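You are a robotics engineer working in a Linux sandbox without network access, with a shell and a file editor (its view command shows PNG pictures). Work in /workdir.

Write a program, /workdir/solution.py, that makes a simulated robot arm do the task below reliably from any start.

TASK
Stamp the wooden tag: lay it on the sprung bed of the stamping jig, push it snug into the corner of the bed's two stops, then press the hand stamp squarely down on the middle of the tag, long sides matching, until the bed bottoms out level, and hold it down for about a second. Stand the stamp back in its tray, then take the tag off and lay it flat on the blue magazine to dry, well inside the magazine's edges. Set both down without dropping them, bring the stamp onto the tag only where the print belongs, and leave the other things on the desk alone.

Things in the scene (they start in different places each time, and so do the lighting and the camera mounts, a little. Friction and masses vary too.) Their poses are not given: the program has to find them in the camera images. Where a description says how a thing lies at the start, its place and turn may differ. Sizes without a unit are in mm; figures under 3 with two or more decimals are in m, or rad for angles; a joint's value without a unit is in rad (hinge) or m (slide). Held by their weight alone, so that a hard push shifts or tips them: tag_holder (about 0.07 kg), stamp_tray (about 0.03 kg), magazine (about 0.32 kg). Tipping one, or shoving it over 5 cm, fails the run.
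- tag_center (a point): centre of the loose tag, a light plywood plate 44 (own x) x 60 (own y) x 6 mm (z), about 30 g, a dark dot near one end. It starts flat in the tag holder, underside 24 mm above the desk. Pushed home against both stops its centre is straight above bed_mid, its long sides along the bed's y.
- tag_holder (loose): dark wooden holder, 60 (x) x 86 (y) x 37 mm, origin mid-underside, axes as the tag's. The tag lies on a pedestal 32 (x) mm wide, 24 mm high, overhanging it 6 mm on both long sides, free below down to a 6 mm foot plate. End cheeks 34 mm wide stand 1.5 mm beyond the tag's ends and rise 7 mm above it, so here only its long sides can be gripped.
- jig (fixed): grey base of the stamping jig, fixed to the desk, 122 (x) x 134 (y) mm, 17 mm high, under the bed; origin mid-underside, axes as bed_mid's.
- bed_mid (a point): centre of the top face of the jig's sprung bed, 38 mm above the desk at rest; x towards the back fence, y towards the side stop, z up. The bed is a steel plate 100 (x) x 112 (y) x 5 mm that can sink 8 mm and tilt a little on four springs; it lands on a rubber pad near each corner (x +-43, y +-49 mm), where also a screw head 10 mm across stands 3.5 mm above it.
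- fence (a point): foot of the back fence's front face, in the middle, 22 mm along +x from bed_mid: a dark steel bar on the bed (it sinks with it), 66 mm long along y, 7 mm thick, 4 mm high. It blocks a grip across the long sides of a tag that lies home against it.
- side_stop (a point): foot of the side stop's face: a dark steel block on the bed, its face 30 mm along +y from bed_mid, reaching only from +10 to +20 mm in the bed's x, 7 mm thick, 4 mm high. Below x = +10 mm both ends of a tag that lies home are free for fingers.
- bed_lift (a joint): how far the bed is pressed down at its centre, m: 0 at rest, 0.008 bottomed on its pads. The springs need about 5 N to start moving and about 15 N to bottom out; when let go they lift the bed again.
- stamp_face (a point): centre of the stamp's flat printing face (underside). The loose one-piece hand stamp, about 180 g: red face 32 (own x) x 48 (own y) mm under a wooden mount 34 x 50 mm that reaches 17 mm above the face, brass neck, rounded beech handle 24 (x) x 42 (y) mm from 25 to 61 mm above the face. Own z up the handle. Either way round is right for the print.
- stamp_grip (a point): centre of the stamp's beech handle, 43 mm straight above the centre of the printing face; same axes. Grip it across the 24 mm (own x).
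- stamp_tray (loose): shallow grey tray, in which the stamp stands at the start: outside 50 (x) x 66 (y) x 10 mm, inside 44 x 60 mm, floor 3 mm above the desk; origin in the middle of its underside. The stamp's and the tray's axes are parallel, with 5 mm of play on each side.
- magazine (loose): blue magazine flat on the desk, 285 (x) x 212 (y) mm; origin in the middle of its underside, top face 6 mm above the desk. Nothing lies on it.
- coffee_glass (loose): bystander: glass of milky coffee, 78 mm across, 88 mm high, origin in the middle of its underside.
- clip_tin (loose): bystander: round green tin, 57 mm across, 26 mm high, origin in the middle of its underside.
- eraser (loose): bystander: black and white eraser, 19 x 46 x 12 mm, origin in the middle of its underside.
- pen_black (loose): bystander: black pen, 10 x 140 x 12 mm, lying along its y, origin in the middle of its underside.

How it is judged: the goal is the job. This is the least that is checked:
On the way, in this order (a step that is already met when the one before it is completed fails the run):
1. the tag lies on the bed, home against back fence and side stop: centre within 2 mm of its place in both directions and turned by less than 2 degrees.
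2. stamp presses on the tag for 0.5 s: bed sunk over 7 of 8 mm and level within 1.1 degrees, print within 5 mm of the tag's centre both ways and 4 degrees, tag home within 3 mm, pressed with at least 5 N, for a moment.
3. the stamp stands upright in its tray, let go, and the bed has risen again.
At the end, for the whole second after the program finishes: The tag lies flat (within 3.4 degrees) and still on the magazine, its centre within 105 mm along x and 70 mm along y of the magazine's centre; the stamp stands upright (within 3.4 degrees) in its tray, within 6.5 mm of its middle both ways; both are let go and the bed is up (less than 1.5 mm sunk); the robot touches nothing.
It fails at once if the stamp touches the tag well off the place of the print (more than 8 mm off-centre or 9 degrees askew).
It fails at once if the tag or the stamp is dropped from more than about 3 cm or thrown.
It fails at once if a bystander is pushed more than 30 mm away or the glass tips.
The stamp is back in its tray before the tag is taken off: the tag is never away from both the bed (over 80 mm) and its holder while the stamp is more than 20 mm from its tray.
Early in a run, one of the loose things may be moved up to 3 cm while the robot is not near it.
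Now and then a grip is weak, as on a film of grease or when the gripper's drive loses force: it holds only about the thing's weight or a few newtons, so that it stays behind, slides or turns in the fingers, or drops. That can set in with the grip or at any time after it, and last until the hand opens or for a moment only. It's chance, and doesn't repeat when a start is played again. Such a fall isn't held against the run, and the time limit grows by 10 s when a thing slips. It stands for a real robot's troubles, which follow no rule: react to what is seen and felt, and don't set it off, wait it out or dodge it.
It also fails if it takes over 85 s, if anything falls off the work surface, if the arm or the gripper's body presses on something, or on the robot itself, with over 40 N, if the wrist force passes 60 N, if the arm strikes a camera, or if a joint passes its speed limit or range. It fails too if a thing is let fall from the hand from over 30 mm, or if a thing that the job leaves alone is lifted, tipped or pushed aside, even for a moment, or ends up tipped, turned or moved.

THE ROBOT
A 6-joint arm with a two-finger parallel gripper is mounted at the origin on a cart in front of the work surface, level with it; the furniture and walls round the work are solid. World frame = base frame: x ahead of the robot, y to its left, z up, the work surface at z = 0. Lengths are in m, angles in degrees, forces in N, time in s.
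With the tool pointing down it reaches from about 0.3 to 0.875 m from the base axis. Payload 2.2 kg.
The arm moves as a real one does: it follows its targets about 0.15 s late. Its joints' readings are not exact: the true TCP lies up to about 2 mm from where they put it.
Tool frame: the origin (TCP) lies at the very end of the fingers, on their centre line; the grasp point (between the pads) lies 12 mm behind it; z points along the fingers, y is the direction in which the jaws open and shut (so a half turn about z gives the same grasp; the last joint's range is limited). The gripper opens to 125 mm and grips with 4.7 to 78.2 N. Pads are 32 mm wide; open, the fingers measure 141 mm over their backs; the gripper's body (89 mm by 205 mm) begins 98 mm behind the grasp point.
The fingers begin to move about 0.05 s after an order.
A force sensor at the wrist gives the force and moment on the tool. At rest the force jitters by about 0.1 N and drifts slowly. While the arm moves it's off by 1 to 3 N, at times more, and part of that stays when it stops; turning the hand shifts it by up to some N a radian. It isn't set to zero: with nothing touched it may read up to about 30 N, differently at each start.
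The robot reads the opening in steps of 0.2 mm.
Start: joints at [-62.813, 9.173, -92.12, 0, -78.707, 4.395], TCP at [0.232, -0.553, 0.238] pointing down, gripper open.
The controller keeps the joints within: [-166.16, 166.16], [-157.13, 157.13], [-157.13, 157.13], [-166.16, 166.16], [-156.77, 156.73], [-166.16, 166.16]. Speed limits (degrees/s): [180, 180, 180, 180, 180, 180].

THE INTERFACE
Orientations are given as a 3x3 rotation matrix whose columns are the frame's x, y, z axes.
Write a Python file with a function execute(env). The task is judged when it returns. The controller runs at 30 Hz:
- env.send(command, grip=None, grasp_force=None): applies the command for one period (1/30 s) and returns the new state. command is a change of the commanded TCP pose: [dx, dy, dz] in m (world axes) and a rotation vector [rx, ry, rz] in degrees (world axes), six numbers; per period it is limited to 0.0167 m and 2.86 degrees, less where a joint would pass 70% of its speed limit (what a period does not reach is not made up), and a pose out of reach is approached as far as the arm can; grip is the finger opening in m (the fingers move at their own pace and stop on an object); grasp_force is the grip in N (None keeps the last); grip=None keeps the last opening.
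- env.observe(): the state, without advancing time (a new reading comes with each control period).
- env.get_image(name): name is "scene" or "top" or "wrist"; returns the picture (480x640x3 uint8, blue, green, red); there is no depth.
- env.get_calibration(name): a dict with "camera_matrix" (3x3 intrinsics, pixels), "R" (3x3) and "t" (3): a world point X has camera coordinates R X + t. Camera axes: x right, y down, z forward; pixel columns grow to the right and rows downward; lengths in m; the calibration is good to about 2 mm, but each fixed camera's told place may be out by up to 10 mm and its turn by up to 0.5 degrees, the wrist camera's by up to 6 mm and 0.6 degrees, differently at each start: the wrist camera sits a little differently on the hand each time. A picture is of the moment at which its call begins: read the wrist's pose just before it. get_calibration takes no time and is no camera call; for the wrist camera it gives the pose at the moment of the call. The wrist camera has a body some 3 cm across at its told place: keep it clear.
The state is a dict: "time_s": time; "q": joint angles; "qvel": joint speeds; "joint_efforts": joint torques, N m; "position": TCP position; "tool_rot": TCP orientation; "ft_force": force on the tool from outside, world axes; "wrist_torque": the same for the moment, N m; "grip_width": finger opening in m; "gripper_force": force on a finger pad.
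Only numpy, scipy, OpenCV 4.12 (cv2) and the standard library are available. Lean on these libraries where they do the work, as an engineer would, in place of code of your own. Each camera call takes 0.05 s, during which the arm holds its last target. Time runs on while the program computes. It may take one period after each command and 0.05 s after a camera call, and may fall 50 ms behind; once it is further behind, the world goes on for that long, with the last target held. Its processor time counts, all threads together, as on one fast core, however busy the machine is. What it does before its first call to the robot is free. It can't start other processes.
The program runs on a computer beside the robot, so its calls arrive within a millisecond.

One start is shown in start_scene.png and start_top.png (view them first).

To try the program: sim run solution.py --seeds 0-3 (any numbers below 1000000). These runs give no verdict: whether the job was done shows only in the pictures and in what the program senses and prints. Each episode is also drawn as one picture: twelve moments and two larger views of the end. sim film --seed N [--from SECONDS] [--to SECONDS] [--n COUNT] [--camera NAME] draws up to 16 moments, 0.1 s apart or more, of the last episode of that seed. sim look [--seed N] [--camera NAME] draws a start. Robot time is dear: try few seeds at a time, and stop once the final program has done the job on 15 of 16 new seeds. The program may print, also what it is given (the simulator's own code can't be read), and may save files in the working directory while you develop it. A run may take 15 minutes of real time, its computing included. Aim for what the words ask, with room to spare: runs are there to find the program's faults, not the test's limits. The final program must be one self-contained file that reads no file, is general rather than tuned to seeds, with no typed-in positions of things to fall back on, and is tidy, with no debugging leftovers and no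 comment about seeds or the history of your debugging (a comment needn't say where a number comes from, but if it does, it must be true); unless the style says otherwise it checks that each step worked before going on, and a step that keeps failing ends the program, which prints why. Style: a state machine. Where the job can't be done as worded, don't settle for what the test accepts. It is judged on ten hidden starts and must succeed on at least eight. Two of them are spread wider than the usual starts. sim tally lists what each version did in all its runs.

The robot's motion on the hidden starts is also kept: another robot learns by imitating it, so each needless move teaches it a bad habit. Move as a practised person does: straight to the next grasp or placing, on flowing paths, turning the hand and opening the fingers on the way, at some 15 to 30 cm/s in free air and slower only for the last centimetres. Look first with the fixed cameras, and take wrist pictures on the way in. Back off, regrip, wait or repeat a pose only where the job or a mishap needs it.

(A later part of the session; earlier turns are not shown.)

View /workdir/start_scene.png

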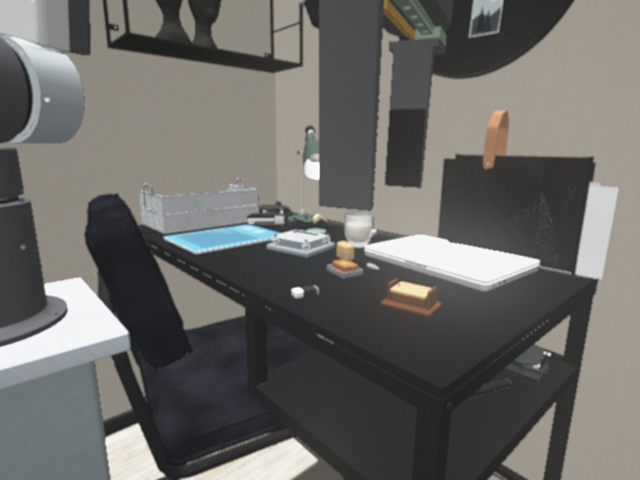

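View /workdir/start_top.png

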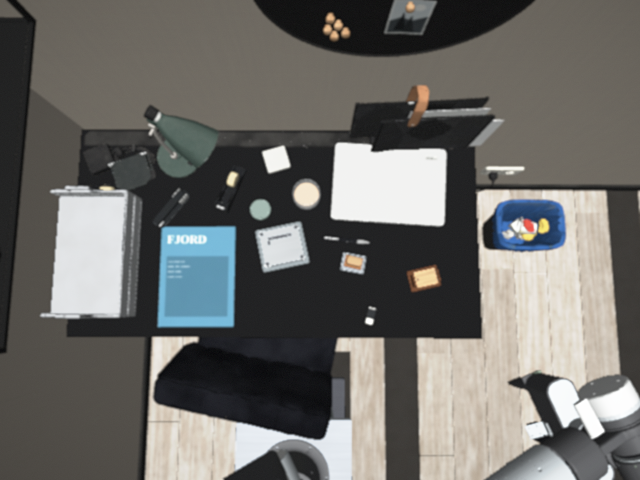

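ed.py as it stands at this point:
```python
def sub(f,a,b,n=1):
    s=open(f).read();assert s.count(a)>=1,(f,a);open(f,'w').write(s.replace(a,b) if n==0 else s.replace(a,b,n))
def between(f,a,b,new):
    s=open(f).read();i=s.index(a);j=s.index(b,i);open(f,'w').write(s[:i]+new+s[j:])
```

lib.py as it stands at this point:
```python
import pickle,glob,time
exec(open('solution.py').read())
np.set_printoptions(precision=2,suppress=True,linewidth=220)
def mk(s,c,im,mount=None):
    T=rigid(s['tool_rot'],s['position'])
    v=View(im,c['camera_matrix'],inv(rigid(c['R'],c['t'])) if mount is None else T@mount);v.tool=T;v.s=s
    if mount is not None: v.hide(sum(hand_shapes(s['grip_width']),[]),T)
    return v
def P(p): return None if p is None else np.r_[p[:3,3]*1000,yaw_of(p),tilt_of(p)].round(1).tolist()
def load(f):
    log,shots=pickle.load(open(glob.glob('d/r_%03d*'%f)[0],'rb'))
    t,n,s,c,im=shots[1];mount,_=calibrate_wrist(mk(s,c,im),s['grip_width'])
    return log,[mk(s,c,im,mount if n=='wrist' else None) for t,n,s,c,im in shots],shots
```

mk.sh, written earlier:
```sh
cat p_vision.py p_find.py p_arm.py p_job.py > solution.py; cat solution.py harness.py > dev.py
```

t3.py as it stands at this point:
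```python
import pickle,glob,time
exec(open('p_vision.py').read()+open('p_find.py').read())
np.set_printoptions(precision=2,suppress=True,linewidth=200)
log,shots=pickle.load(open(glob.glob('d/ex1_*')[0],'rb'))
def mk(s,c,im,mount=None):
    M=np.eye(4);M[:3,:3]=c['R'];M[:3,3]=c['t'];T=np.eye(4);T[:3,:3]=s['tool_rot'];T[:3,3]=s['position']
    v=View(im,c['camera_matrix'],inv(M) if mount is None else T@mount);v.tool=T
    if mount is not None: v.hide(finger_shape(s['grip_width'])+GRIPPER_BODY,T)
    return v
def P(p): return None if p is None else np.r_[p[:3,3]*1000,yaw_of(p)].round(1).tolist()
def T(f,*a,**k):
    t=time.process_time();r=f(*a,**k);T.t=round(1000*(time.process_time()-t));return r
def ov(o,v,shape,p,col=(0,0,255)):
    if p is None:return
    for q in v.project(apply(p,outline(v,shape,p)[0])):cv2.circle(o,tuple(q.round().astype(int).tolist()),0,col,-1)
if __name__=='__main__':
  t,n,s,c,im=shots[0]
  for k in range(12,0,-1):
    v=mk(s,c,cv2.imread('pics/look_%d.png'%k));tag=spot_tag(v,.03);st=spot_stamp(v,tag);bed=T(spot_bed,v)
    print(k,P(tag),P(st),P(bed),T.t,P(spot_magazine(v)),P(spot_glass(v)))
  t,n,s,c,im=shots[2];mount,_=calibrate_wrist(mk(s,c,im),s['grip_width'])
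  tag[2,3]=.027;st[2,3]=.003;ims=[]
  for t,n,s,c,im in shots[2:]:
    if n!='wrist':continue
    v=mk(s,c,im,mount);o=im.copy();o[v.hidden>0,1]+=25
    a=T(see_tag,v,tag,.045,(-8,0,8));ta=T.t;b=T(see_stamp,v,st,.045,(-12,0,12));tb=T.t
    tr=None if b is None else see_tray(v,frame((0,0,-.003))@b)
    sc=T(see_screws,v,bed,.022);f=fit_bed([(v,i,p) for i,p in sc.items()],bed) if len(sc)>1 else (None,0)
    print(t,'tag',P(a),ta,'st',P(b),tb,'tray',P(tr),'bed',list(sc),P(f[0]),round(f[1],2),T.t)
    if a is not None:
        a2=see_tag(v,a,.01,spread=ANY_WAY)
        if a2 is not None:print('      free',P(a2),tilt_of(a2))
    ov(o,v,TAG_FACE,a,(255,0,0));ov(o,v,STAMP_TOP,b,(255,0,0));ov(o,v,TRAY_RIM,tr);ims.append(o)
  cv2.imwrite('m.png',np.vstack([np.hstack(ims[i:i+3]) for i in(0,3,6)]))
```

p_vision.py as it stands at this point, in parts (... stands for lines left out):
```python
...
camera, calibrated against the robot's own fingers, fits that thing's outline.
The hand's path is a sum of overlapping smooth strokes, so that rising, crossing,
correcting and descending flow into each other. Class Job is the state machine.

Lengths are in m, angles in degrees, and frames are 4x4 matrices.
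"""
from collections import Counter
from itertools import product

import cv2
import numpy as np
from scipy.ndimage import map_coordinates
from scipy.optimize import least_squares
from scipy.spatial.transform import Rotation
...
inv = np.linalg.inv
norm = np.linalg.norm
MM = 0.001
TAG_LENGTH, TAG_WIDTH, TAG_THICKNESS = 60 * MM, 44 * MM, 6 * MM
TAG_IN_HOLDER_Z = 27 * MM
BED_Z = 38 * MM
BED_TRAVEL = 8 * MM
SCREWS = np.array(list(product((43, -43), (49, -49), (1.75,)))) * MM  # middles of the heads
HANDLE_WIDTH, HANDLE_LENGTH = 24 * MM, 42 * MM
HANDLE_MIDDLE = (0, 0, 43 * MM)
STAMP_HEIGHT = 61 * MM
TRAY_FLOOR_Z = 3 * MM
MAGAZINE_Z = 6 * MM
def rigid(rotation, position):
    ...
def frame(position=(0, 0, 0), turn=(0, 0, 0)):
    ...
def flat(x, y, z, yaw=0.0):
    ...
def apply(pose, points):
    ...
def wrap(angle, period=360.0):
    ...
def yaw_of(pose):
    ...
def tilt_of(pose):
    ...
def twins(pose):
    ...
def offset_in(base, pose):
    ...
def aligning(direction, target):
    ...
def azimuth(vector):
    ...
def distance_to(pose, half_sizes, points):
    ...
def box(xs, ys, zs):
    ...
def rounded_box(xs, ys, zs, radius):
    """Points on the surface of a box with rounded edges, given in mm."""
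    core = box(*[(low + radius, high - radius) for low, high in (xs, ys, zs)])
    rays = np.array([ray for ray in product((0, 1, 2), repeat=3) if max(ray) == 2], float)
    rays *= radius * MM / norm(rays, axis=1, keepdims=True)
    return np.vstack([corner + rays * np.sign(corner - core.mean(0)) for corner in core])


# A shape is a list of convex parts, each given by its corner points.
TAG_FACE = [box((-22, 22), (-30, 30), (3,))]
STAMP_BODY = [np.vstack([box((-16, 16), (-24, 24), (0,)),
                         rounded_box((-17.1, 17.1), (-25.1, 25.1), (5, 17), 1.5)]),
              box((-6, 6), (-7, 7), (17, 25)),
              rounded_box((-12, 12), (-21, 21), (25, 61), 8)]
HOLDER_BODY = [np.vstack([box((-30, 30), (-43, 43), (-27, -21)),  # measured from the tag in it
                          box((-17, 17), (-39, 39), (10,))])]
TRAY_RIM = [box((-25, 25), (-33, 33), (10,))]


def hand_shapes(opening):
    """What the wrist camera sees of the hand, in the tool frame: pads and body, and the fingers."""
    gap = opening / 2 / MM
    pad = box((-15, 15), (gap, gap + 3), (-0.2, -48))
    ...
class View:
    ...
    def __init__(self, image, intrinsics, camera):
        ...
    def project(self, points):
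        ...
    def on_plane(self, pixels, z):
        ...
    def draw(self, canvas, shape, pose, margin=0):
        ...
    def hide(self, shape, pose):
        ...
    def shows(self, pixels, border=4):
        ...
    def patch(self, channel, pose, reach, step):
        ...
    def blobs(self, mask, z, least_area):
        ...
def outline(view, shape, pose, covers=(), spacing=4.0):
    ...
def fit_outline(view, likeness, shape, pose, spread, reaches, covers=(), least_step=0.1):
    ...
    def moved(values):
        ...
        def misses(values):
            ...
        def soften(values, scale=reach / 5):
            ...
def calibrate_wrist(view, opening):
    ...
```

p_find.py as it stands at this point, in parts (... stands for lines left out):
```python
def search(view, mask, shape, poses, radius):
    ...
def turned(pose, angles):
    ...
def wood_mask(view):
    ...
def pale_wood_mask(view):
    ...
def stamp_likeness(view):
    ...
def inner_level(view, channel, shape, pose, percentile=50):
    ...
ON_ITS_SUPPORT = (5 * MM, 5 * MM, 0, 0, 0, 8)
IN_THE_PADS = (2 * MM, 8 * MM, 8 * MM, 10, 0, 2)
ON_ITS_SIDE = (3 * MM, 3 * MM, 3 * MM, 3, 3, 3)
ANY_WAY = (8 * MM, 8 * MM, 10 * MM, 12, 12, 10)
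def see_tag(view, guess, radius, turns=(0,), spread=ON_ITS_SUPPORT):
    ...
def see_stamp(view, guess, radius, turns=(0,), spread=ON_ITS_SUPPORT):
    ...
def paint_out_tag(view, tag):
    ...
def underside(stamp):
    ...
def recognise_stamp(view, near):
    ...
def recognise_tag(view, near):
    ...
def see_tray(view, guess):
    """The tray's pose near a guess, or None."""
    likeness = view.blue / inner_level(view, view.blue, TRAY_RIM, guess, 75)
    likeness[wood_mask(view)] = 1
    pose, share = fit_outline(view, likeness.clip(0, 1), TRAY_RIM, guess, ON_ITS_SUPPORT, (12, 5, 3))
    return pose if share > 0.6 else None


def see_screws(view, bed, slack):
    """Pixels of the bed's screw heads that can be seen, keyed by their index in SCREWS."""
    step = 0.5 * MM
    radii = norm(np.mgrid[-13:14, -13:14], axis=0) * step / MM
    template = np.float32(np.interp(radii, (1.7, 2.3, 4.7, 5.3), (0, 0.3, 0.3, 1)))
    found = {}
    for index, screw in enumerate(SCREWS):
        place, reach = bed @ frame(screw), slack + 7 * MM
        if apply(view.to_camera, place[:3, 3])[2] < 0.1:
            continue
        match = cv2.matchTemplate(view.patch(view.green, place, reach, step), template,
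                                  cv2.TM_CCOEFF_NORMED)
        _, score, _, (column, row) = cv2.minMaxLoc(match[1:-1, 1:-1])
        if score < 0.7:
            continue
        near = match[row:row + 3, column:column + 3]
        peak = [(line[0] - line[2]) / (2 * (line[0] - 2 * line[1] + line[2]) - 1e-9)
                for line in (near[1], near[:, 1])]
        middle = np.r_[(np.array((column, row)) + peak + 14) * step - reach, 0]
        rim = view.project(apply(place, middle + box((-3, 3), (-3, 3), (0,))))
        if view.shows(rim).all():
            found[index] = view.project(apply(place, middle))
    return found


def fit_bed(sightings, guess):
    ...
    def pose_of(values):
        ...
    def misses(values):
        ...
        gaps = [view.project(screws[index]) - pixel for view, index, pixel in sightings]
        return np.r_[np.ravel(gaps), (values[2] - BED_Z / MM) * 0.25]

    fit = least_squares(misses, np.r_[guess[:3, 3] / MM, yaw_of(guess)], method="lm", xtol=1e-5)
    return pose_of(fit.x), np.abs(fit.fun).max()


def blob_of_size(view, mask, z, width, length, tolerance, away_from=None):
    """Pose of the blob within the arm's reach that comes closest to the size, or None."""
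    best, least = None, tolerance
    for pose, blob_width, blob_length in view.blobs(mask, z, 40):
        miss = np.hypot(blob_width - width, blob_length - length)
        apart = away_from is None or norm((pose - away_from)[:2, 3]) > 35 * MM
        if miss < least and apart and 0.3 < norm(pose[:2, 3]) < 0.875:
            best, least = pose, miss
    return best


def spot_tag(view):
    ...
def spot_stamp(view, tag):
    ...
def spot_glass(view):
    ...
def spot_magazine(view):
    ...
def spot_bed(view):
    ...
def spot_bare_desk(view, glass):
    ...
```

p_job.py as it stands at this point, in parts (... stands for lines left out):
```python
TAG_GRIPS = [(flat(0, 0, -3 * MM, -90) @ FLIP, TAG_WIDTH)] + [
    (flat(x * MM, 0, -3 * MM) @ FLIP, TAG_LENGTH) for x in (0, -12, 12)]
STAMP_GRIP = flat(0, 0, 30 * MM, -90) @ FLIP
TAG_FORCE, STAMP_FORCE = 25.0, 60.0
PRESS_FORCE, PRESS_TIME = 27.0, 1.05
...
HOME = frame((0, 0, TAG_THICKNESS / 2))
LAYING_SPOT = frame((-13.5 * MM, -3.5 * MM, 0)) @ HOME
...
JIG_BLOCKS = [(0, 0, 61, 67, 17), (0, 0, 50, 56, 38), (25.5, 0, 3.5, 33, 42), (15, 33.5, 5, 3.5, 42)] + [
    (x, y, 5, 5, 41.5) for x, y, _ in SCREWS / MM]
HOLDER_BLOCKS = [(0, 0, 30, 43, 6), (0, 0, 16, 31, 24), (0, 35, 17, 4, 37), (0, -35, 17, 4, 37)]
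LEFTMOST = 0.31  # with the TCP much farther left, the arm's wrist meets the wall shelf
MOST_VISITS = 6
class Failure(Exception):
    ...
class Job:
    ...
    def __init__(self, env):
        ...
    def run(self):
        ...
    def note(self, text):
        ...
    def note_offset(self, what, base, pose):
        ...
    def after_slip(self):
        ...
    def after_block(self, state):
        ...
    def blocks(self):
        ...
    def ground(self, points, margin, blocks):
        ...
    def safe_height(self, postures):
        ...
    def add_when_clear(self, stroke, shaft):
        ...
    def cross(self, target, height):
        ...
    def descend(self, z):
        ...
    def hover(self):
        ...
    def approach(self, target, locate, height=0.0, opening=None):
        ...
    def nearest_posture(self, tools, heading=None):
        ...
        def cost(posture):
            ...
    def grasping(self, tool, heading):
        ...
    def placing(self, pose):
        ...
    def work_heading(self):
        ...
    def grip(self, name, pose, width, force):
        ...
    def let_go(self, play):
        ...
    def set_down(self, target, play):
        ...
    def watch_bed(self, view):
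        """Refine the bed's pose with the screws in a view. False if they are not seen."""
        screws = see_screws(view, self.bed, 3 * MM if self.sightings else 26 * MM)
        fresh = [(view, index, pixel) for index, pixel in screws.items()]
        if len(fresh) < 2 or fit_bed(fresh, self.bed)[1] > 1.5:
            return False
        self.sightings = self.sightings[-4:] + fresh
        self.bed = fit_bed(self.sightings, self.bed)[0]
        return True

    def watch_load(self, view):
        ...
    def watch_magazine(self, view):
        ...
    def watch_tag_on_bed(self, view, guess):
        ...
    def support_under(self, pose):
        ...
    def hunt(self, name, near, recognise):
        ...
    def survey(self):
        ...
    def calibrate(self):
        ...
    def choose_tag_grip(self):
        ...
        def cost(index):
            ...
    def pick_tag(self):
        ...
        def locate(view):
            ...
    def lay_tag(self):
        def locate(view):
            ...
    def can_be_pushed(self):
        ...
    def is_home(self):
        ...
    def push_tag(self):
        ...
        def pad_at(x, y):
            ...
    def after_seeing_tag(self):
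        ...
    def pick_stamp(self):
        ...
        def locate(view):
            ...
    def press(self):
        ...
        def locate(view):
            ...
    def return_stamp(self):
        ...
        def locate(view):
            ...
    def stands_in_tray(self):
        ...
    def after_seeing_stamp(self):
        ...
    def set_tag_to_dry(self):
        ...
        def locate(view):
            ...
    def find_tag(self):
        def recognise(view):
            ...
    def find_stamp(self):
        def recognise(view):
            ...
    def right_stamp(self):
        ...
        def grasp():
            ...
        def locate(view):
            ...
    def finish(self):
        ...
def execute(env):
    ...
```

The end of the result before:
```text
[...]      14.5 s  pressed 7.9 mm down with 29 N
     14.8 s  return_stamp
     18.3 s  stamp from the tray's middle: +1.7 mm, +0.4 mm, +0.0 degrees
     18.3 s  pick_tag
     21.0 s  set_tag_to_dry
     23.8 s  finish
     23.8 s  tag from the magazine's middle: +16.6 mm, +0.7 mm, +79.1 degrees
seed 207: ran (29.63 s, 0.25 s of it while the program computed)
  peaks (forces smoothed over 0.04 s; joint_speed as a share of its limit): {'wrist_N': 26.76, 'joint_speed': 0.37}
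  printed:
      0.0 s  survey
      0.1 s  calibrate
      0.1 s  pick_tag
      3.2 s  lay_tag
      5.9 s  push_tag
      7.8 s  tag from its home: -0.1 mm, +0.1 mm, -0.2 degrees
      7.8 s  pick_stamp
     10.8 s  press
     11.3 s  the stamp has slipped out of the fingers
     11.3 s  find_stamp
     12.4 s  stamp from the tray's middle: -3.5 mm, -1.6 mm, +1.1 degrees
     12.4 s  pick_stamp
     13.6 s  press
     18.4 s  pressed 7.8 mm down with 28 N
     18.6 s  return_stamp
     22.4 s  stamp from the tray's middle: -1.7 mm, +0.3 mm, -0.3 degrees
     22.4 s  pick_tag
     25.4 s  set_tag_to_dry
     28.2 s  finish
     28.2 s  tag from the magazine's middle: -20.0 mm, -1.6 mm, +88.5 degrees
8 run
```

```bash
cd /workdir; ls -t pics | head -8; cp pics/film_*_203.png f203.png; sim film --seed 203 --from 4.0 --to 5.5 --n 6 --camera wrist
```

View /workdir/f203.png

```text
film_27_207.png
film_27_206.png
film_27_205.png
film_27_204.png
film_27_203.png
film_27_202.png
film_27_201.png
film_27_200.png
picture: /workdir/pics/part_1_203.png
```

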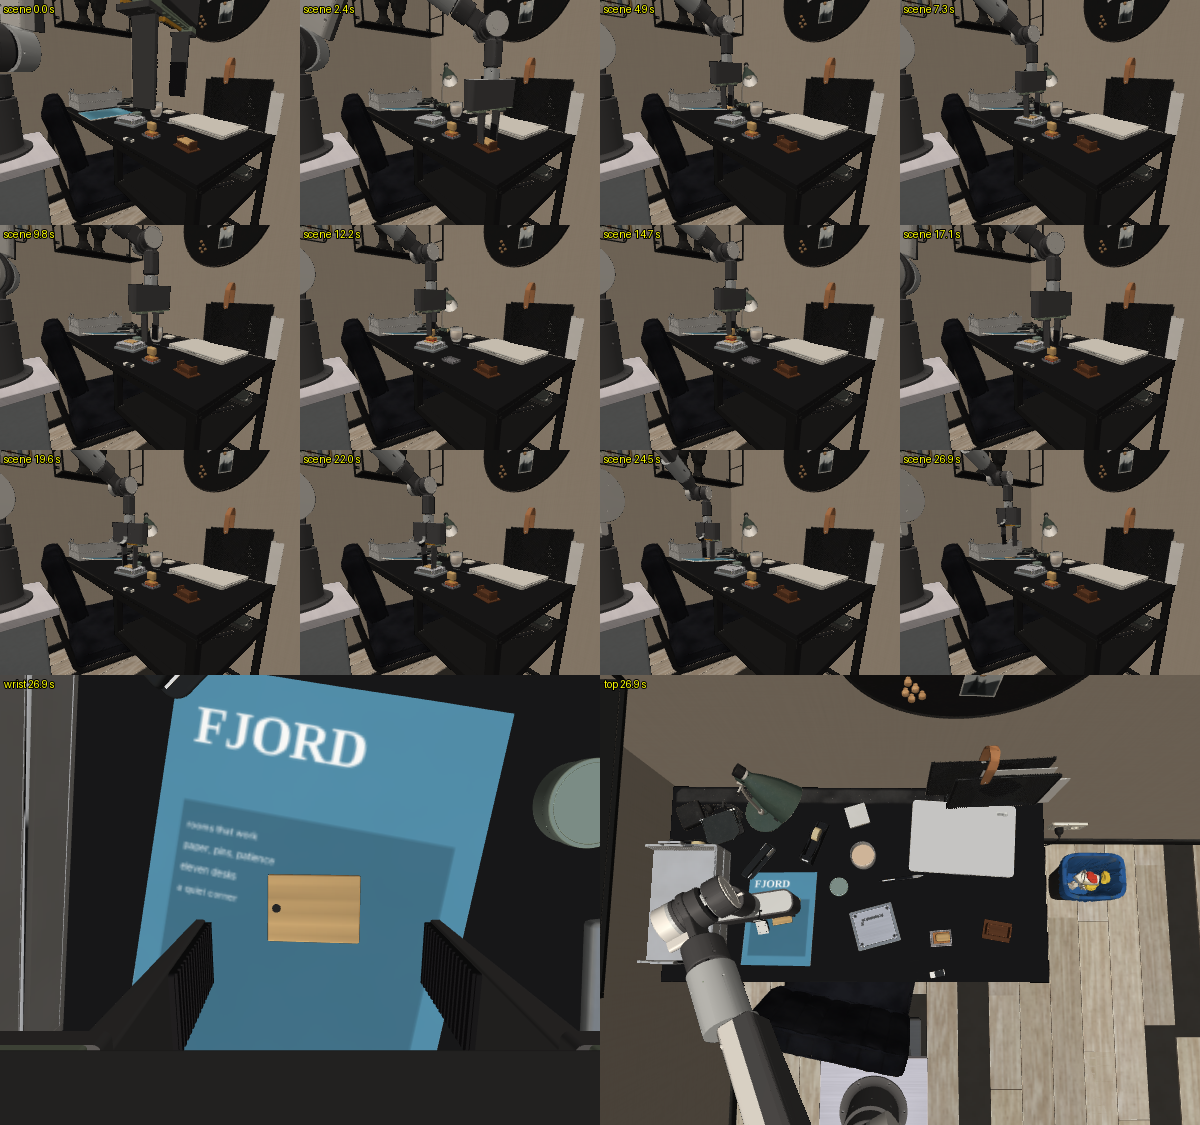

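View /workdir/pics/part_1_203.png

View /workdir/pics/film_15_3.png

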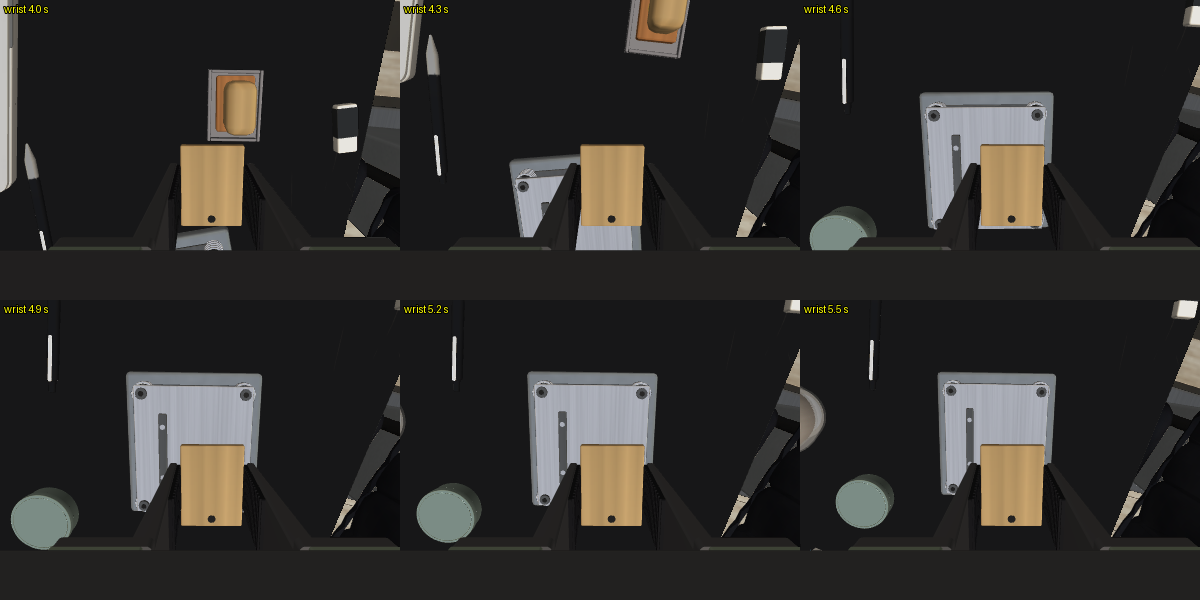

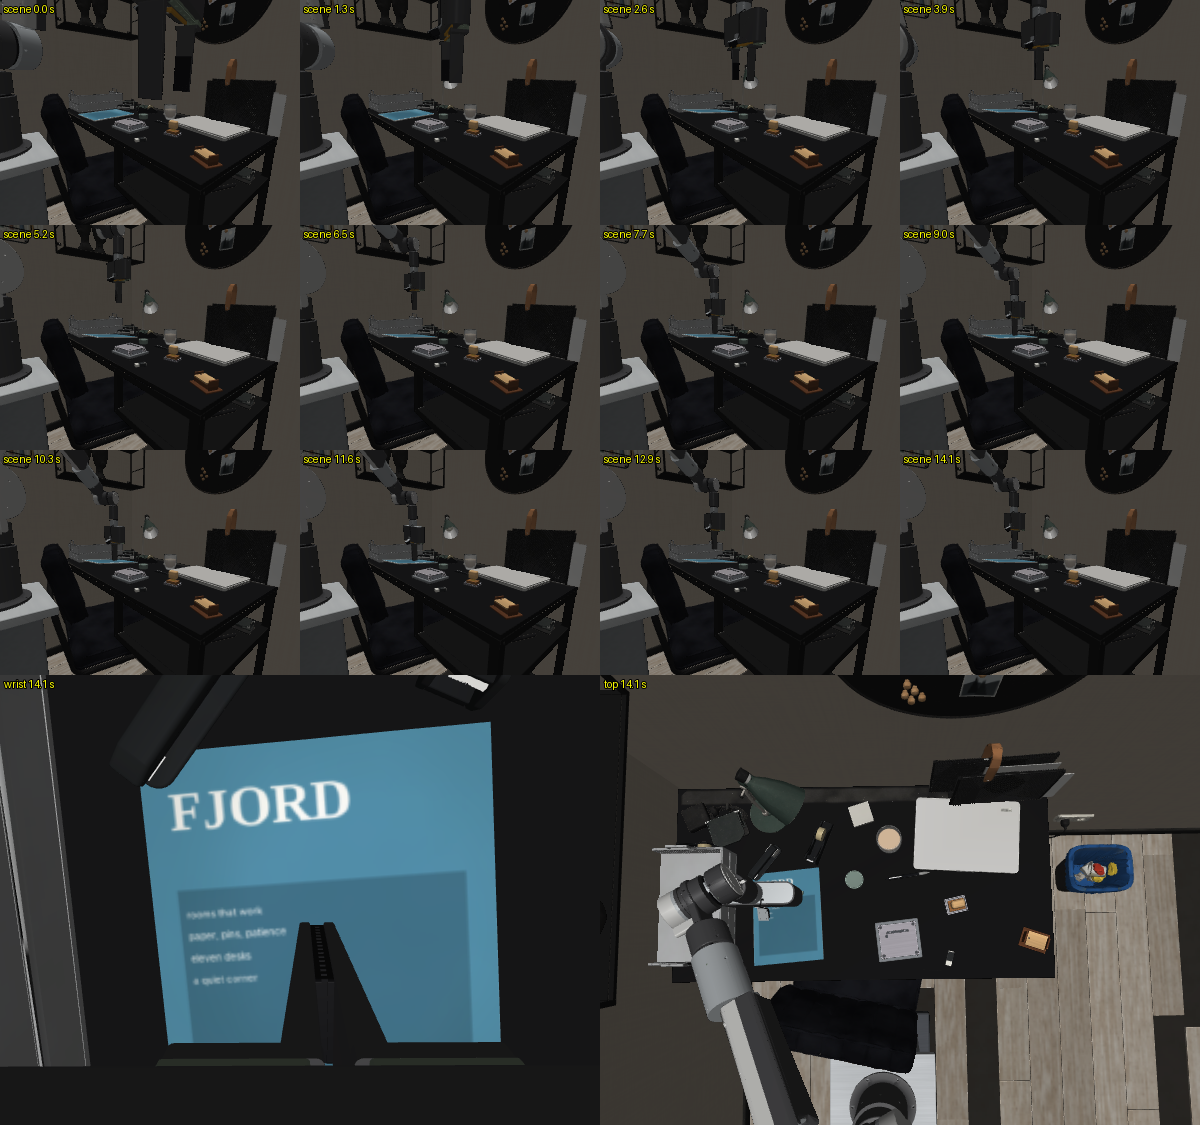

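```bash
cd /workdir; python3 - <<'E'
from ed import *
V='p_vision.py';F='p_find.py';J='p_job.py'
sub(V,'import product','import combinations, product')
sub(V,'TRAY_RIM =','MAGAZINE_COVER = [box((-106, 106), (-142.5, 142.5), (0,))]\nTRAY_RIM =')
sub(F,'''def see_screws(''','''def see_magazine(view, guess):
    """The pose of the magazine's cover near a guess, or None; it need not lie flat."""
    likeness = ((view.blue - view.red) / 50).clip(0, 1)
    spread = (15 * MM, 15 * MM, 15 * MM, 5, 5, 3)
    pose, share = fit_outline(view, likeness, MAGAZINE_COVER, guess, spread, (45, 15, 4), least_step=0.3)
    return pose if share > 0.7 else None


def see_screws(''')
between(J,'        fresh = [(view, index','        self.sightings = self.sightings[-4:]','''        fresh = agreeing_screws([(view, index, pixel) for index, pixel in screws.items()], self.bed)
        if not fresh:
            return False
''')
sub(F,'''def blob_of_size''','''def agreeing_screws(sightings, guess):
    """The largest set of two or more sightings that fit a bed turned about as guessed."""
    for size in range(len(sightings), 1, -1):
        fits = [(*fit_bed(some, guess), list(some)) for some in combinations(sightings, size)]
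        fits = [(miss, some) for pose, miss, some in fits if miss < 1.5 and abs(offset_in(guess, pose)[2]) < 7]
        if fits:
            return min(fits, key=lambda fit: fit[0])[1]
    return []


def blob_of_size''')
E
sh mk.sh; cat > t16.py <<'E'
from lib import *
for f in (3,4,6,7,8,9,10,11,12,13,16):
    log,V,shots=load(f);tops=[v for v,s in zip(V,shots) if s[1]=='top'];m=spot_magazine(tops[-1]);print(f,P(m));n=0
    for v,s in zip(V,shots):
        if s[1]=='wrist' and norm((v.tool-m)[:2,3])<.11 and abs(v.s['grip_width']-.0597)<.001 and n<2:
            v.hide(TAG_FACE,v.tool@frame((.011,0,-.001))@FLIP);t0=time.process_time();p=see_magazine(v,m);n+=1
            print('    ',s[0],P(p),None if p is None else p[2,:2]*57,round(time.process_time()-t0,3))
E
OMP_NUM_THREADS=1 python3 t16.py
```

```text
3 [510.0, 311.8, 6.0, 88.5, 0.0]
     20.62 [509.9, 311.6, 8.4, 88.4, 0.6] [ 0.35 -0.48] 0.008
     20.88 [509.9, 312.1, 8.5, 88.3, 0.3] [ 0.16 -0.26] 0.01
4 [561.7, 313.8, 6.0, -83.1, 0.0]
     19.86 [552.8, 309.6, 8.9, -83.2, 0.6] [-0.51  0.32] 0.012
     20.11 [553.1, 309.9, 8.8, -83.0, 0.1] [-0.09 -0.04] 0.013
6 [571.5, 283.5, 6.0, -86.5, 0.0]
     19.17 [571.6, 281.9, 6.2, -84.8, 0.6] [ 0.02 -0.59] 0.009
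     19.42 [574.1, 282.6, 26.0, -85.8, 7.4] [-0.97 -7.25] 0.011
7 [524.3, 314.2, 6.0, -83.8, 0.0]
     19.50 None None 0.02
     19.75 [526.8, 317.3, 8.9, -84.1, 0.6] [ 0.6  -0.02] 0.01
8 [569.4, 236.6, 6.0, -82.4, 0.0]
     20.32 None None 0.015
     20.57 [569.1, 239.4, 8.2, -82.6, 0.4] [-0.37 -0.16] 0.01
9 [557.2, 307.4, 6.0, -89.0, 0.0]
     23.23 [557.2, 303.4, 9.1, -88.8, 0.5] [-0.38  0.27] 0.01
     23.48 [557.3, 304.1, 8.6, -88.8, 0.2] [0.09 0.17] 0.01
10 [555.8, 286.0, 6.0, -82.9, 0.0]
     22.91 [555.2, 291.2, 5.4, -82.7, 0.1] [-0.13 -0.07] 0.01
     23.16 [555.1, 291.7, 8.8, -82.8, 0.6] [-0.59 -0.12] 0.011
11 [547.9, 261.9, 6.0, -83.4, 0.0]
     20.27 [548.4, 257.4, 6.5, -83.4, 0.1] [ 0.1  -0.01] 0.008
     20.52 [548.3, 258.4, 8.6, -83.4, 0.1] [0.13 0.05] 0.01
12 [516.4, 327.0, 6.0, 89.5, 0.0]
     25.28 [528.1, 329.0, 11.9, 89.6, 0.4] [0.36 0.04] 0.015
     25.53 None None 0.035
13 [561.2, 251.2, 6.0, -87.3, 0.0]
16 [569.4, 236.6, 6.0, -82.4, 0.0]
     40.33 [569.1, 239.2, 8.2, -82.6, 0.4] [-0.41 -0.16] 0.009
     40.61 [569.1, 239.6, 8.2, -82.7, 0.4] [-0.33 -0.16] 0.01
```

```bash
cd /workdir && sh mk.sh && cat p_vision.py p_find.py
```

```bash
cd /workdir && cat p_arm.py; cat harness.py; cat ed.py lib.py t16.py
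```

```bash
cd /workdir && head -c 28000 p_job.py
```

```bash
cd /workdir && tail -c +28001 p_job.py; sim tally
```

```text
"""Stamp the wooden tag on the sprung jig, then lay it on the magazine to dry.

The top camera finds everything roughly. On the way in to each thing the wrist
camera, calibrated against the robot's own fingers, fits that thing's outline.
The hand's path is a sum of overlapping smooth strokes, so that rising, crossing,
correcting and descending flow into each other. Class Job is the state machine.

Lengths are in m, angles in degrees, and frames are 4x4 matrices.
"""
from collections import Counter
from itertools import combinations, product

import cv2
import numpy as np
from scipy.ndimage import map_coordinates
from scipy.optimize import least_squares
from scipy.spatial.transform import Rotation

cv2.setNumThreads(1)
inv = np.linalg.inv
norm = np.linalg.norm
MM = 0.001

TAG_LENGTH, TAG_WIDTH, TAG_THICKNESS = 60 * MM, 44 * MM, 6 * MM
TAG_IN_HOLDER_Z = 27 * MM
BED_Z = 38 * MM
BED_TRAVEL = 8 * MM
SCREWS = np.array(list(product((43, -43), (49, -49), (1.75,)))) * MM  # middles of the heads
HANDLE_WIDTH, HANDLE_LENGTH = 24 * MM, 42 * MM
HANDLE_MIDDLE = (0, 0, 43 * MM)
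STAMP_HEIGHT = 61 * MM
TRAY_FLOOR_Z = 3 * MM
MAGAZINE_Z = 6 * MM


# ------------------------------------------------------------------ geometry

def rigid(rotation, position):
    result = np.eye(4)
    result[:3, :3], result[:3, 3] = rotation, position
    return result


def frame(position=(0, 0, 0), turn=(0, 0, 0)):
    """Frame from a position and a rotation vector."""
    return rigid(cv2.Rodrigues(np.radians(np.array(turn, float)))[0], position)


def flat(x, y, z, yaw=0.0):
    return frame((x, y, z), (0, 0, yaw))


def apply(pose, points):
    return np.asarray(points) @ pose[:3, :3].T + pose[:3, 3]


def wrap(angle, period=360.0):
    return (angle + period / 2) % period - period / 2


def yaw_of(pose):
    return np.degrees(np.arctan2(pose[1, 0] - pose[0, 1], pose[0, 0] + pose[1, 1]))


def tilt_of(pose):
    return np.degrees(np.arccos(np.clip(pose[2, 2], -1, 1)))


def twins(pose):
    """The pose and the same half a turn round."""
    return [pose, pose @ flat(0, 0, 0, 180)]


def offset_in(base, pose):
    """x, y and yaw of a pose in a base frame, counting half a turn as none."""
    local = inv(base) @ pose
    return local[0, 3], local[1, 3], wrap(yaw_of(local), 180)


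def aligning(direction, target):
    """The shortest turn that takes one direction to another, as a frame."""
    return rigid(Rotation.align_vectors(target, direction)[0].as_matrix(), (0, 0, 0))


def azimuth(vector):
    return np.degrees(np.arctan2(vector[1], vector[0]))


def distance_to(pose, half_sizes, points):
    """How far points are, seen from above, from a rectangle."""
    local = (points[:, :2] - pose[:2, 3]) @ flat(0, 0, 0, yaw_of(pose))[:2, :2]
    return norm(np.clip(np.abs(local) - half_sizes, 0, None), axis=1)


def box(xs, ys, zs):
    """Corners of a box given in mm."""
    return np.array(list(product(xs, ys, zs)), float) * MM


def rounded_box(xs, ys, zs, radius):
    """Points on the surface of a box with rounded edges, given in mm."""
    core = box(*[(low + radius, high - radius) for low, high in (xs, ys, zs)])
    rays = np.array([ray for ray in product((0, 1, 2), repeat=3) if max(ray) == 2], float)
    rays *= radius * MM / norm(rays, axis=1, keepdims=True)
    return np.vstack([corner + rays * np.sign(corner - core.mean(0)) for corner in core])


# A shape is a list of convex parts, each given by its corner points.
TAG_FACE = [box((-22, 22), (-30, 30), (3,))]
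STAMP_BODY = [np.vstack([box((-16, 16), (-24, 24), (0,)),
                         rounded_box((-17.1, 17.1), (-25.1, 25.1), (5, 17), 1.5)]),
              box((-6, 6), (-7, 7), (17, 25)),
              rounded_box((-12, 12), (-21, 21), (25, 61), 8)]
HOLDER_BODY = [np.vstack([box((-30, 30), (-43, 43), (-27, -21)),  # measured from the tag in it
                          box((-17, 17), (-39, 39), (10,))])]
MAGAZINE_COVER = [box((-106, 106), (-142.5, 142.5), (0,))]
TRAY_RIM = [box((-25, 25), (-33, 33), (10,))]


def hand_shapes(opening):
    """What the wrist camera sees of the hand, in the tool frame: pads and body, and the fingers."""
    gap = opening / 2 / MM
    pad = box((-15, 15), (gap, gap + 3), (-0.2, -48))
    finger = np.vstack([box((-15.8, 15.8), (gap + 3, gap + 7.1), (0,)),
                        box((-15.8, 15.8), (gap + 3, gap + 12.2), (-100,))])
    body = box((-10, 22.6), (-70, 70), (-122.4,))
    return [pad, pad * (1, -1, 1), body], [finger, finger * (1, -1, 1)]


# -------------------------------------------------------------------- vision

class View:
    """A picture, the camera that took it, and the pixels that the hand hides."""

    def __init__(self, image, intrinsics, camera):
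        self.intrinsics = intrinsics
        self.camera = camera
        self.to_camera = inv(camera)
        self.hidden = np.zeros(image.shape[:2], np.uint8)
        self.blue, self.green, self.red = cv2.split(image.astype(np.float32))
        self.tool = None

    def project(self, points):
        rays = apply(self.to_camera, points) @ self.intrinsics.T
        return rays[..., :2] / rays[..., 2:]

    def on_plane(self, pixels, z):
        """World points at height z that are seen at the given pixels."""
        pixels = np.asarray(pixels, float).reshape(-1, 2)
        rays = np.c_[pixels, np.ones(len(pixels))] @ (self.camera[:3, :3] @ inv(self.intrinsics)).T
        return self.camera[:3, 3] + rays * (z - self.camera[2, 3]) / rays[:, 2:]

    def draw(self, canvas, shape, pose, margin=0):
        for part in shape:
            corners = apply(pose, part)
            if apply(self.to_camera, corners)[:, 2].min() < 20 * MM:
                continue
            hull = cv2.convexHull(self.project(corners).round().astype(np.int32))
            cv2.fillConvexPoly(canvas, hull, 1)
            if margin:
                cv2.polylines(canvas, [hull], True, 1, 2 * margin)

    def hide(self, shape, pose):
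        self.draw(self.hidden, shape, pose, margin=4)

    def shows(self, pixels, border=4):
        """Which of the pixels are inside the picture and not hidden."""
        size = np.array(self.hidden.shape[::-1])
        spots = np.clip(pixels.round().astype(int), border, size - 1 - border)
        inside = (np.abs(spots - pixels) < 1).all(1)
        return inside & (self.hidden[spots[:, 1], spots[:, 0]] == 0)

    def patch(self, channel, pose, reach, step):
        """A channel resampled on a square of the pose's xy plane; columns run along x."""
        last = round(2 * reach / step)
        grid = np.float32(list(product((0, last), repeat=2)))
        corners = self.project(apply(pose, np.c_[grid * step - reach, np.zeros(4)]))
        warp = cv2.getPerspectiveTransform(np.float32(corners), grid)
        return cv2.warpPerspective(channel, warp, (last + 1, last + 1))

    def blobs(self, mask, z, least_area):
        """Yield (pose, width, length) of each blob, taken to lie at height z."""
        contours, _ = cv2.findContours(mask.astype(np.uint8), cv2.RETR_LIST, cv2.CHAIN_APPROX_NONE)
        for contour in contours:
            if cv2.contourArea(contour, oriented=True) > -least_area:
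                continue
            points = self.on_plane(contour, z)[:, :2]
            (x, y), (width, length), yaw = cv2.minAreaRect(np.float32(points))
            if width > length:
                width, length, yaw = length, width, yaw + 90
            yield flat(x, y, z, wrap(yaw, 180)), width, length


def outline(view, shape, pose, covers=(), spacing=4.0):
    """Points along a shape's silhouette (in its own frame) and their outward image normals.

    covers are further parts that hide stretches of the silhouette but add none.
    """
    pixels = [np.float32(view.project(apply(pose, part))) for part in (*shape, *covers)]
    orders = [cv2.convexHull(corners, returnPoints=False).ravel() for corners in pixels]
    hulls = [corners[order] for corners, order in zip(pixels, orders)]
    points, normals = [], []
    for part, order, hull in zip(shape, orders, hulls):
        sides = np.roll(hull, -1, axis=0) - hull
        lengths = norm(sides, axis=1)
        ends = np.cumsum(lengths)
        along = np.arange(spacing / 2, ends[-1], spacing)
        side = np.searchsorted(ends, along)
        share = 1 - (ends[side] - along) / lengths[side]
        corners = part[order]
        spots = corners[side] + share[:, None] * (np.roll(corners, -1, axis=0) - corners)[side]
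        outward = sides[side, ::-1] * (1, -1) / lengths[side, None]
        beyond = view.project(apply(pose, spots)) + 1.5 * outward
        free = np.ones(len(spots), bool)
        for other in hulls:
            if other is not hull:
                across = (np.roll(other, -1, axis=0) - other)[:, ::-1] * (1, -1)
                free &= (beyond @ across.T > (other * across).sum(1)).any(1)
        points.append(spots[free])
        normals.append(outward[free])
    return np.vstack(points), np.vstack(normals)


def fit_outline(view, likeness, shape, pose, spread, reaches, covers=(), least_step=0.1):
    """Move a pose until the shape's silhouette lies where the likeness image falls off.

    spread says how far the pose may be off along and about its own axes (0: not at all).
    Returns the pose and the share of the visible outline that met an edge.
    """
    spread = np.array(spread, float)
    free = spread > 0
    change = np.zeros(free.sum())

    def moved(values):
        full = np.zeros(6)
        full[free] = values * spread[free]
        return pose @ frame(full[:3], full[3:])

    for reach in reaches:
        points, normals = outline(view, shape, moved(change), covers)
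        pixels = view.project(apply(moved(change), points))
        shown = view.shows(pixels)
        points, normals, pixels = points[shown], normals[shown], pixels[shown]
        if len(points) < 20:
            return pose, 0.0
        offsets = np.arange(-reach - 1, reach + 1.1, 0.5)
        probes = pixels[:, None] + offsets[:, None] * normals[:, None]
        profile = map_coordinates(likeness, [probes[..., 1], probes[..., 0]], order=1, mode="nearest")
        fall = profile[:, :-4] - profile[:, 4:]
        offsets = offsets[2:-2]
        best = (fall * (1 - 0.4 * (offsets / reach) ** 2)).argmax(1)
        weights = np.clip(fall, 1e-6, None) ** 2 * (np.abs(offsets - offsets[best, None]) <= 1.5)
        edges = pixels + normals * (weights @ offsets / weights.sum(1))[:, None]
        found = (fall.max(1) > least_step) & view.shows(edges)
        if found.sum() < 15:
            return pose, 0.0

        def misses(values):
            gaps = view.project(apply(moved(values), points[found])) - edges[found]
            return np.r_[(gaps * normals[found]).sum(1), 0.7 * values]

        def soften(values, scale=reach / 5):
            gaps = misses(values)
            gaps[:-len(values)] /= (1 + (gaps[:-len(values)] / scale) ** 2) ** 0.25
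            return gaps

        change = least_squares(soften, change, method="lm", xtol=1e-3, ftol=1e-3).x
    met = np.abs(misses(change)[:found.sum()]) < 1.2
    return moved(change), met.sum() / len(points)


def calibrate_wrist(view, opening):
    """The wrist camera's true frame in the tool frame, from the outline of the hand."""
    told = inv(view.tool) @ view.camera
    # The fingers' flanks may be lit brighter than the background; pads and body never are.
    shape, fingers = ([apply(inv(told), part) for part in parts] for parts in hand_shapes(opening))
    darkness = -np.log(cv2.GaussianBlur(view.green, (0, 0), 0.7).clip(45, 150))
    points, normals = outline(view, shape, view.camera, fingers, spacing=5)
    shown = view.shows(view.project(apply(view.camera, points)))
    points, normals = points[shown], normals[shown]
    shifts = box(np.arange(-8, 8.1), np.arange(-9, 9.1), np.arange(-7, 7.1, 2))
    pixels = view.project(apply(view.camera, points + shifts[:, None])).astype(np.float32)
    inner, outer = (cv2.remap(darkness, np.float32(pixels + side * normals), None, cv2.INTER_LINEAR,
                              borderMode=cv2.BORDER_REPLICATE) for side in (-2.3, 2.3))
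    shift = shifts[np.clip(inner - outer, 0, 0.6).sum(1).argmax()]
    hand, share = fit_outline(view, darkness, shape, view.camera @ frame(shift),
                              [4 * MM] * 3 + [0.25] * 3, (4, 3, 2), fingers, least_step=0.15)
    return told @ inv(hand) @ view.camera, share


def search(view, mask, shape, poses, radius):
    """Slide each pose's silhouette over a mask, up to radius either way.

    Returns the pose that covers the mask best, and a score up to 1.
    """
    signed = (2 * np.float32(mask[::2, ::2]) - 1) * (view.hidden[::2, ::2] == 0)
    best, best_score = poses[0], -1.0
    for pose in poses:
        parts = [view.project(apply(pose, part)) / 2 for part in shape]
        low = np.floor(np.vstack(parts).min(0)).astype(int) - 4
        size = np.ceil(np.vstack(parts).max(0)).astype(int) + 5 - low
        inside = np.zeros(size[::-1], np.uint8)
        for part in parts:
            cv2.fillConvexPoly(inside, cv2.convexHull(np.int32((part - low).round())), 1)
        template = 3 * np.float32(inside) - 2 * cv2.dilate(inside, np.ones((7, 7)))
        slack = int(radius * view.intrinsics[0, 0] / apply(view.to_camera, pose[:3, 3])[2] / 2) + 1
        cut = np.float32([[1, 0, slack - low[0]], [0, 1, slack - low[1]]])
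        area = cv2.warpAffine(signed, cut, tuple(size + 2 * slack), flags=cv2.INTER_NEAREST)
        _, score, _, spot = cv2.minMaxLoc(cv2.matchTemplate(area, template, cv2.TM_CCORR))
        score /= np.abs(template).sum()
        if score > best_score:
            middle = apply(pose, np.mean([part.mean(0) for part in shape], axis=0))
            seen = view.on_plane(view.project(middle) + 2 * (np.array(spot) - slack), middle[2])[0]
            best, best_score = frame(seen - middle) @ pose, score
    return best, best_score


def turned(pose, angles):
    """The pose turned about the vertical through its origin by each angle."""
    return [frame(pose[:3, 3], (0, 0, angle)) @ frame(-pose[:3, 3]) @ pose for angle in angles]


def wood_mask(view):
    return (view.red - view.blue > 40) & (view.red > 130)


def pale_wood_mask(view):
    return (view.red - view.blue > 32) & (view.green > 120) & (view.green > 0.72 * view.red)


def stamp_likeness(view):
    """Warmth of colour whatever the brightness, so that shaded sides count too."""
    return ((view.red - view.blue) / (view.red + view.blue + 20) / 0.3).clip(0, 1)


def inner_level(view, channel, shape, pose, percentile=50):
    """Typical value of a channel on what can be seen of a shape."""
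    area = np.zeros_like(view.hidden)
    view.draw(area, shape, pose)
    values = channel[area > view.hidden]
    return max(np.percentile(values, percentile), 20.0) if len(values) else 255.0


# How far a thing may be from a guess, along and about its own axes.
ON_ITS_SUPPORT = (5 * MM, 5 * MM, 0, 0, 0, 8)
IN_THE_PADS = (2 * MM, 8 * MM, 8 * MM, 10, 0, 2)
ON_ITS_SIDE = (3 * MM, 3 * MM, 3 * MM, 3, 3, 3)
ANY_WAY = (8 * MM, 8 * MM, 10 * MM, 12, 12, 10)


def see_tag(view, guess, radius, turns=(0,), spread=ON_ITS_SUPPORT):
    """The tag's pose near a guess, or None."""
    pose, score = search(view, pale_wood_mask(view), TAG_FACE, turned(guess, turns), radius)
    if score < 0.3:
        return None
    warmth = view.red - view.blue
    likeness = np.minimum(view.green / inner_level(view, view.green, TAG_FACE, pose),
                          warmth / inner_level(view, warmth, TAG_FACE, pose, 25))
    pose, share = fit_outline(view, likeness.clip(0, 1), TAG_FACE, pose, spread, (8, 4, 2))
    return pose if share > 0.6 else None


def see_stamp(view, guess, radius, turns=(0,), spread=ON_ITS_SUPPORT):
    """The pose of the stamp's face near a guess, or None."""
    pose, score = search(view, wood_mask(view), STAMP_BODY, turned(guess, turns), radius)
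    if score < 0.25:
        return None
    pose, share = fit_outline(view, stamp_likeness(view), STAMP_BODY, pose, spread, (8, 4, 2))
    return pose if share > 0.5 else None


def paint_out_tag(view, tag):
    """Turn the tag grey in a view, sparing a stamp on it, which is told by its orange mount."""
    face, area = np.zeros((2, *view.hidden.shape), np.uint8)
    view.draw(face, TAG_FACE, tag)
    view.draw(area, TAG_FACE, tag, margin=7)
    orange = np.uint8(wood_mask(view) & (view.green < 0.76 * view.red))
    mount = cv2.findNonZero(cv2.morphologyEx(orange & face, cv2.MORPH_OPEN, np.ones((4, 4))))
    if mount is not None:
        cv2.fillConvexPoly(area, cv2.convexHull(mount), 0)
    area = area > cv2.morphologyEx(orange, cv2.MORPH_OPEN, np.ones((6, 6)))
    view.red[area] = view.blue[area] = view.green[area]


def underside(stamp):
    """Height of the stamp's lowest point."""
    return apply(stamp, np.vstack(STAMP_BODY))[:, 2].min()


def recognise_stamp(view, near):
    """The pose of a stamp that has fallen near a place, standing or on either side, or None."""
    mask, likeness = wood_mask(view), stamp_likeness(view)
    best, best_merit = None, 0.45
    for turn, yaws in (((0, 0, 0), 180), ((0, 98, 0), 360), ((96, 0, 0), 360)):
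        attitude = frame(turn=turn) @ frame((0, 0, -STAMP_HEIGHT / 2))
        guesses = [flat(*near[:2, 3], z - underside(attitude), yaw) @ attitude
                   for z in (0, 38 * MM) for yaw in range(0, yaws, 20)]
        pose, _ = search(view, mask, STAMP_BODY, guesses, 80 * MM)
        for _ in range(2):
            pose, share = fit_outline(view, likeness, STAMP_BODY, pose, ANY_WAY, (10, 5, 2))
        merit = share * search(view, mask, STAMP_BODY, [pose], 0)[1]
        plausible = abs(tilt_of(pose) - tilt_of(attitude)) < 30 and -15 * MM < underside(pose) < 58 * MM
        if plausible and merit > best_merit:
            best, best_merit = pose, merit
    return best


def recognise_tag(view, near):
    """The pose of a tag that has fallen anywhere in the view, or None."""
    mask = pale_wood_mask(view) & (view.hidden == 0)
    blobs = [pose for pose, _, length in view.blobs(mask, 20 * MM, 600) if length < 90 * MM]
    for blob in sorted(blobs, key=lambda pose: norm((pose - near)[:2, 3]))[:3]:
        guesses = [flat(*view.on_plane(view.project(blob[:3, 3]), z * MM)[0], yaw_of(blob) + turn)
                   for z in (5, 24, 42) for turn in range(0, 180, 15)]
        pose, _ = search(view, mask, TAG_FACE, guesses, 20 * MM)
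        for _ in range(2):
            pose = None if pose is None else see_tag(view, pose, 5 * MM, spread=ANY_WAY)
        if pose is not None and -8 * MM < pose[2, 3] < 70 * MM:
            return pose
    return None


def see_tray(view, guess):
    """The tray's pose near a guess, or None."""
    likeness = view.blue / inner_level(view, view.blue, TRAY_RIM, guess, 75)
    likeness[wood_mask(view)] = 1
    pose, share = fit_outline(view, likeness.clip(0, 1), TRAY_RIM, guess, ON_ITS_SUPPORT, (12, 5, 3))
    return pose if share > 0.6 else None


def see_magazine(view, guess):
    """The pose of the magazine's cover near a guess, or None; it need not lie flat."""
    likeness = ((view.blue - view.red) / 50).clip(0, 1)
    spread = (15 * MM, 15 * MM, 15 * MM, 5, 5, 3)
    pose, share = fit_outline(view, likeness, MAGAZINE_COVER, guess, spread, (45, 15, 4), least_step=0.3)
    return pose if share > 0.7 else None


def see_screws(view, bed, slack):
    """Pixels of the bed's screw heads that can be seen, keyed by their index in SCREWS."""
    step = 0.5 * MM
    radii = norm(np.mgrid[-13:14, -13:14], axis=0) * step / MM
    template = np.float32(np.interp(radii, (1.7, 2.3, 4.7, 5.3), (0, 0.3, 0.3, 1)))
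    found = {}
    for index, screw in enumerate(SCREWS):
        place, reach = bed @ frame(screw), slack + 7 * MM
        if apply(view.to_camera, place[:3, 3])[2] < 0.1:
            continue
        match = cv2.matchTemplate(view.patch(view.green, place, reach, step), template,
                                  cv2.TM_CCOEFF_NORMED)
        _, score, _, (column, row) = cv2.minMaxLoc(match[1:-1, 1:-1])
        if score < 0.7:
            continue
        near = match[row:row + 3, column:column + 3]
        peak = [(line[0] - line[2]) / (2 * (line[0] - 2 * line[1] + line[2]) - 1e-9)
                for line in (near[1], near[:, 1])]
        middle = np.r_[(np.array((column, row)) + peak + 14) * step - reach, 0]
        rim = view.project(apply(place, middle + box((-3, 3), (-3, 3), (0,))))
        if view.shows(rim).all():
            found[index] = view.project(apply(place, middle))
    return found


def fit_bed(sightings, guess):
    """The bed's pose from sightings (view, index, pixel) of its screws, and the worst miss in pixels."""
    def pose_of(values):
        return flat(*(values[:3] * MM), values[3])

    def misses(values):
        screws = apply(pose_of(values), SCREWS)
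        gaps = [view.project(screws[index]) - pixel for view, index, pixel in sightings]
        return np.r_[np.ravel(gaps), (values[2] - BED_Z / MM) * 0.25]

    fit = least_squares(misses, np.r_[guess[:3, 3] / MM, yaw_of(guess)], method="lm", xtol=1e-5)
    return pose_of(fit.x), np.abs(fit.fun).max()


def agreeing_screws(sightings, guess):
    """The largest set of two or more sightings that fit a bed turned about as guessed."""
    for size in range(len(sightings), 1, -1):
        fits = [(*fit_bed(some, guess), list(some)) for some in combinations(sightings, size)]
        fits = [(miss, some) for pose, miss, some in fits if miss < 1.5 and abs(offset_in(guess, pose)[2]) < 7]
        if fits:
            return min(fits, key=lambda fit: fit[0])[1]
    return []


def blob_of_size(view, mask, z, width, length, tolerance, away_from=None):
    """Pose of the blob within the arm's reach that comes closest to the size, or None."""
    best, least = None, tolerance
    for pose, blob_width, blob_length in view.blobs(mask, z, 40):
        miss = np.hypot(blob_width - width, blob_length - length)
        apart = away_from is None or norm((pose - away_from)[:2, 3]) > 35 * MM
        if miss < least and apart and 0.3 < norm(pose[:2, 3]) < 0.875:
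            best, least = pose, miss
    return best


def spot_tag(view):
    return blob_of_size(view, pale_wood_mask(view), 30 * MM, TAG_WIDTH, TAG_LENGTH, 16 * MM)


def spot_stamp(view, tag):
    return blob_of_size(view, wood_mask(view), 30 * MM, 34 * MM, 52 * MM, 20 * MM, away_from=tag)


def spot_glass(view):
    coffee = (view.red - view.blue > 15) & (view.green > 150)
    return blob_of_size(view, coffee, 75 * MM, 66 * MM, 66 * MM, 14 * MM)


def spot_magazine(view):
    blue = (view.blue - view.red > 35) & (view.green > 90)
    return blob_of_size(view, blue, MAGAZINE_Z, 212 * MM, 285 * MM, 40 * MM)


def spot_bed(view):
    """The bed's pose from above: a light square on the dark desk, with the fence as its mark."""
    step = 4 * MM
    grey = np.minimum(view.red, view.blue)
    desk, reach = flat(0.6, 0, 30 * MM), 0.6
    radii = norm(np.mgrid[-24:25, -24:25], axis=0) * step / MM
    disc = np.float32(np.interp(radii, (58, 80), (1, 0)))
    match = cv2.matchTemplate(view.patch(grey.clip(0, 150), desk, reach, step), disc - disc.mean(),
                              cv2.TM_CCORR)
    spot = (np.array(cv2.minMaxLoc(match)[3]) + 24) * step - reach
    rough = frame((*spot, 0)) @ desk

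    step = 2.5 * MM
    y, x = np.mgrid[-28:29, -28:29] * step / MM
    template = np.float32((np.abs(x) < 61) & (np.abs(y) < 67))
    template[(np.abs(x - 25.5) < 4) & (np.abs(y) < 33)] = 0
    template[(np.abs(x - 15) < 5) & (np.abs(y - 33.5) < 4)] = 0
    template = cv2.GaussianBlur(template, (0, 0), 1)
    fits = []
    for pose in turned(rough, range(0, 360, 4)):
        match = cv2.matchTemplate(view.patch(grey, pose, 90 * MM, step), template, cv2.TM_CCOEFF_NORMED)
        _, score, _, spot = cv2.minMaxLoc(match)
        fits.append((score, pose @ frame((*(np.array(spot) - 8) * step, BED_Z - 30 * MM))))
    score, pose = max(fits, key=lambda fit: fit[0])
    return pose if score > 0.6 else None


def spot_bare_desk(view, glass):
    """The place within easy reach that is farthest from anything on the desk, well away from the glass."""
    step, reach = 5 * MM, 0.7
    light = view.patch(np.maximum(view.red, view.blue), np.eye(4), reach, step)
    y, x = np.indices(light.shape) * step - reach
    handy = (np.abs(np.hypot(x, y) - 0.56) < 0.08) & (np.abs(azimuth((x, y)) + 25) < 20)
    room = cv2.distanceTransform(np.uint8(light < np.median(light[handy]) + 25), cv2.DIST_L2, 5)
    if glass is not None:
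        handy &= np.hypot(x - glass[0, 3], y - glass[1, 3]) > 0.27
    best = (room * handy).argmax()
    return np.array([x.flat[best], y.flat[best]])
```

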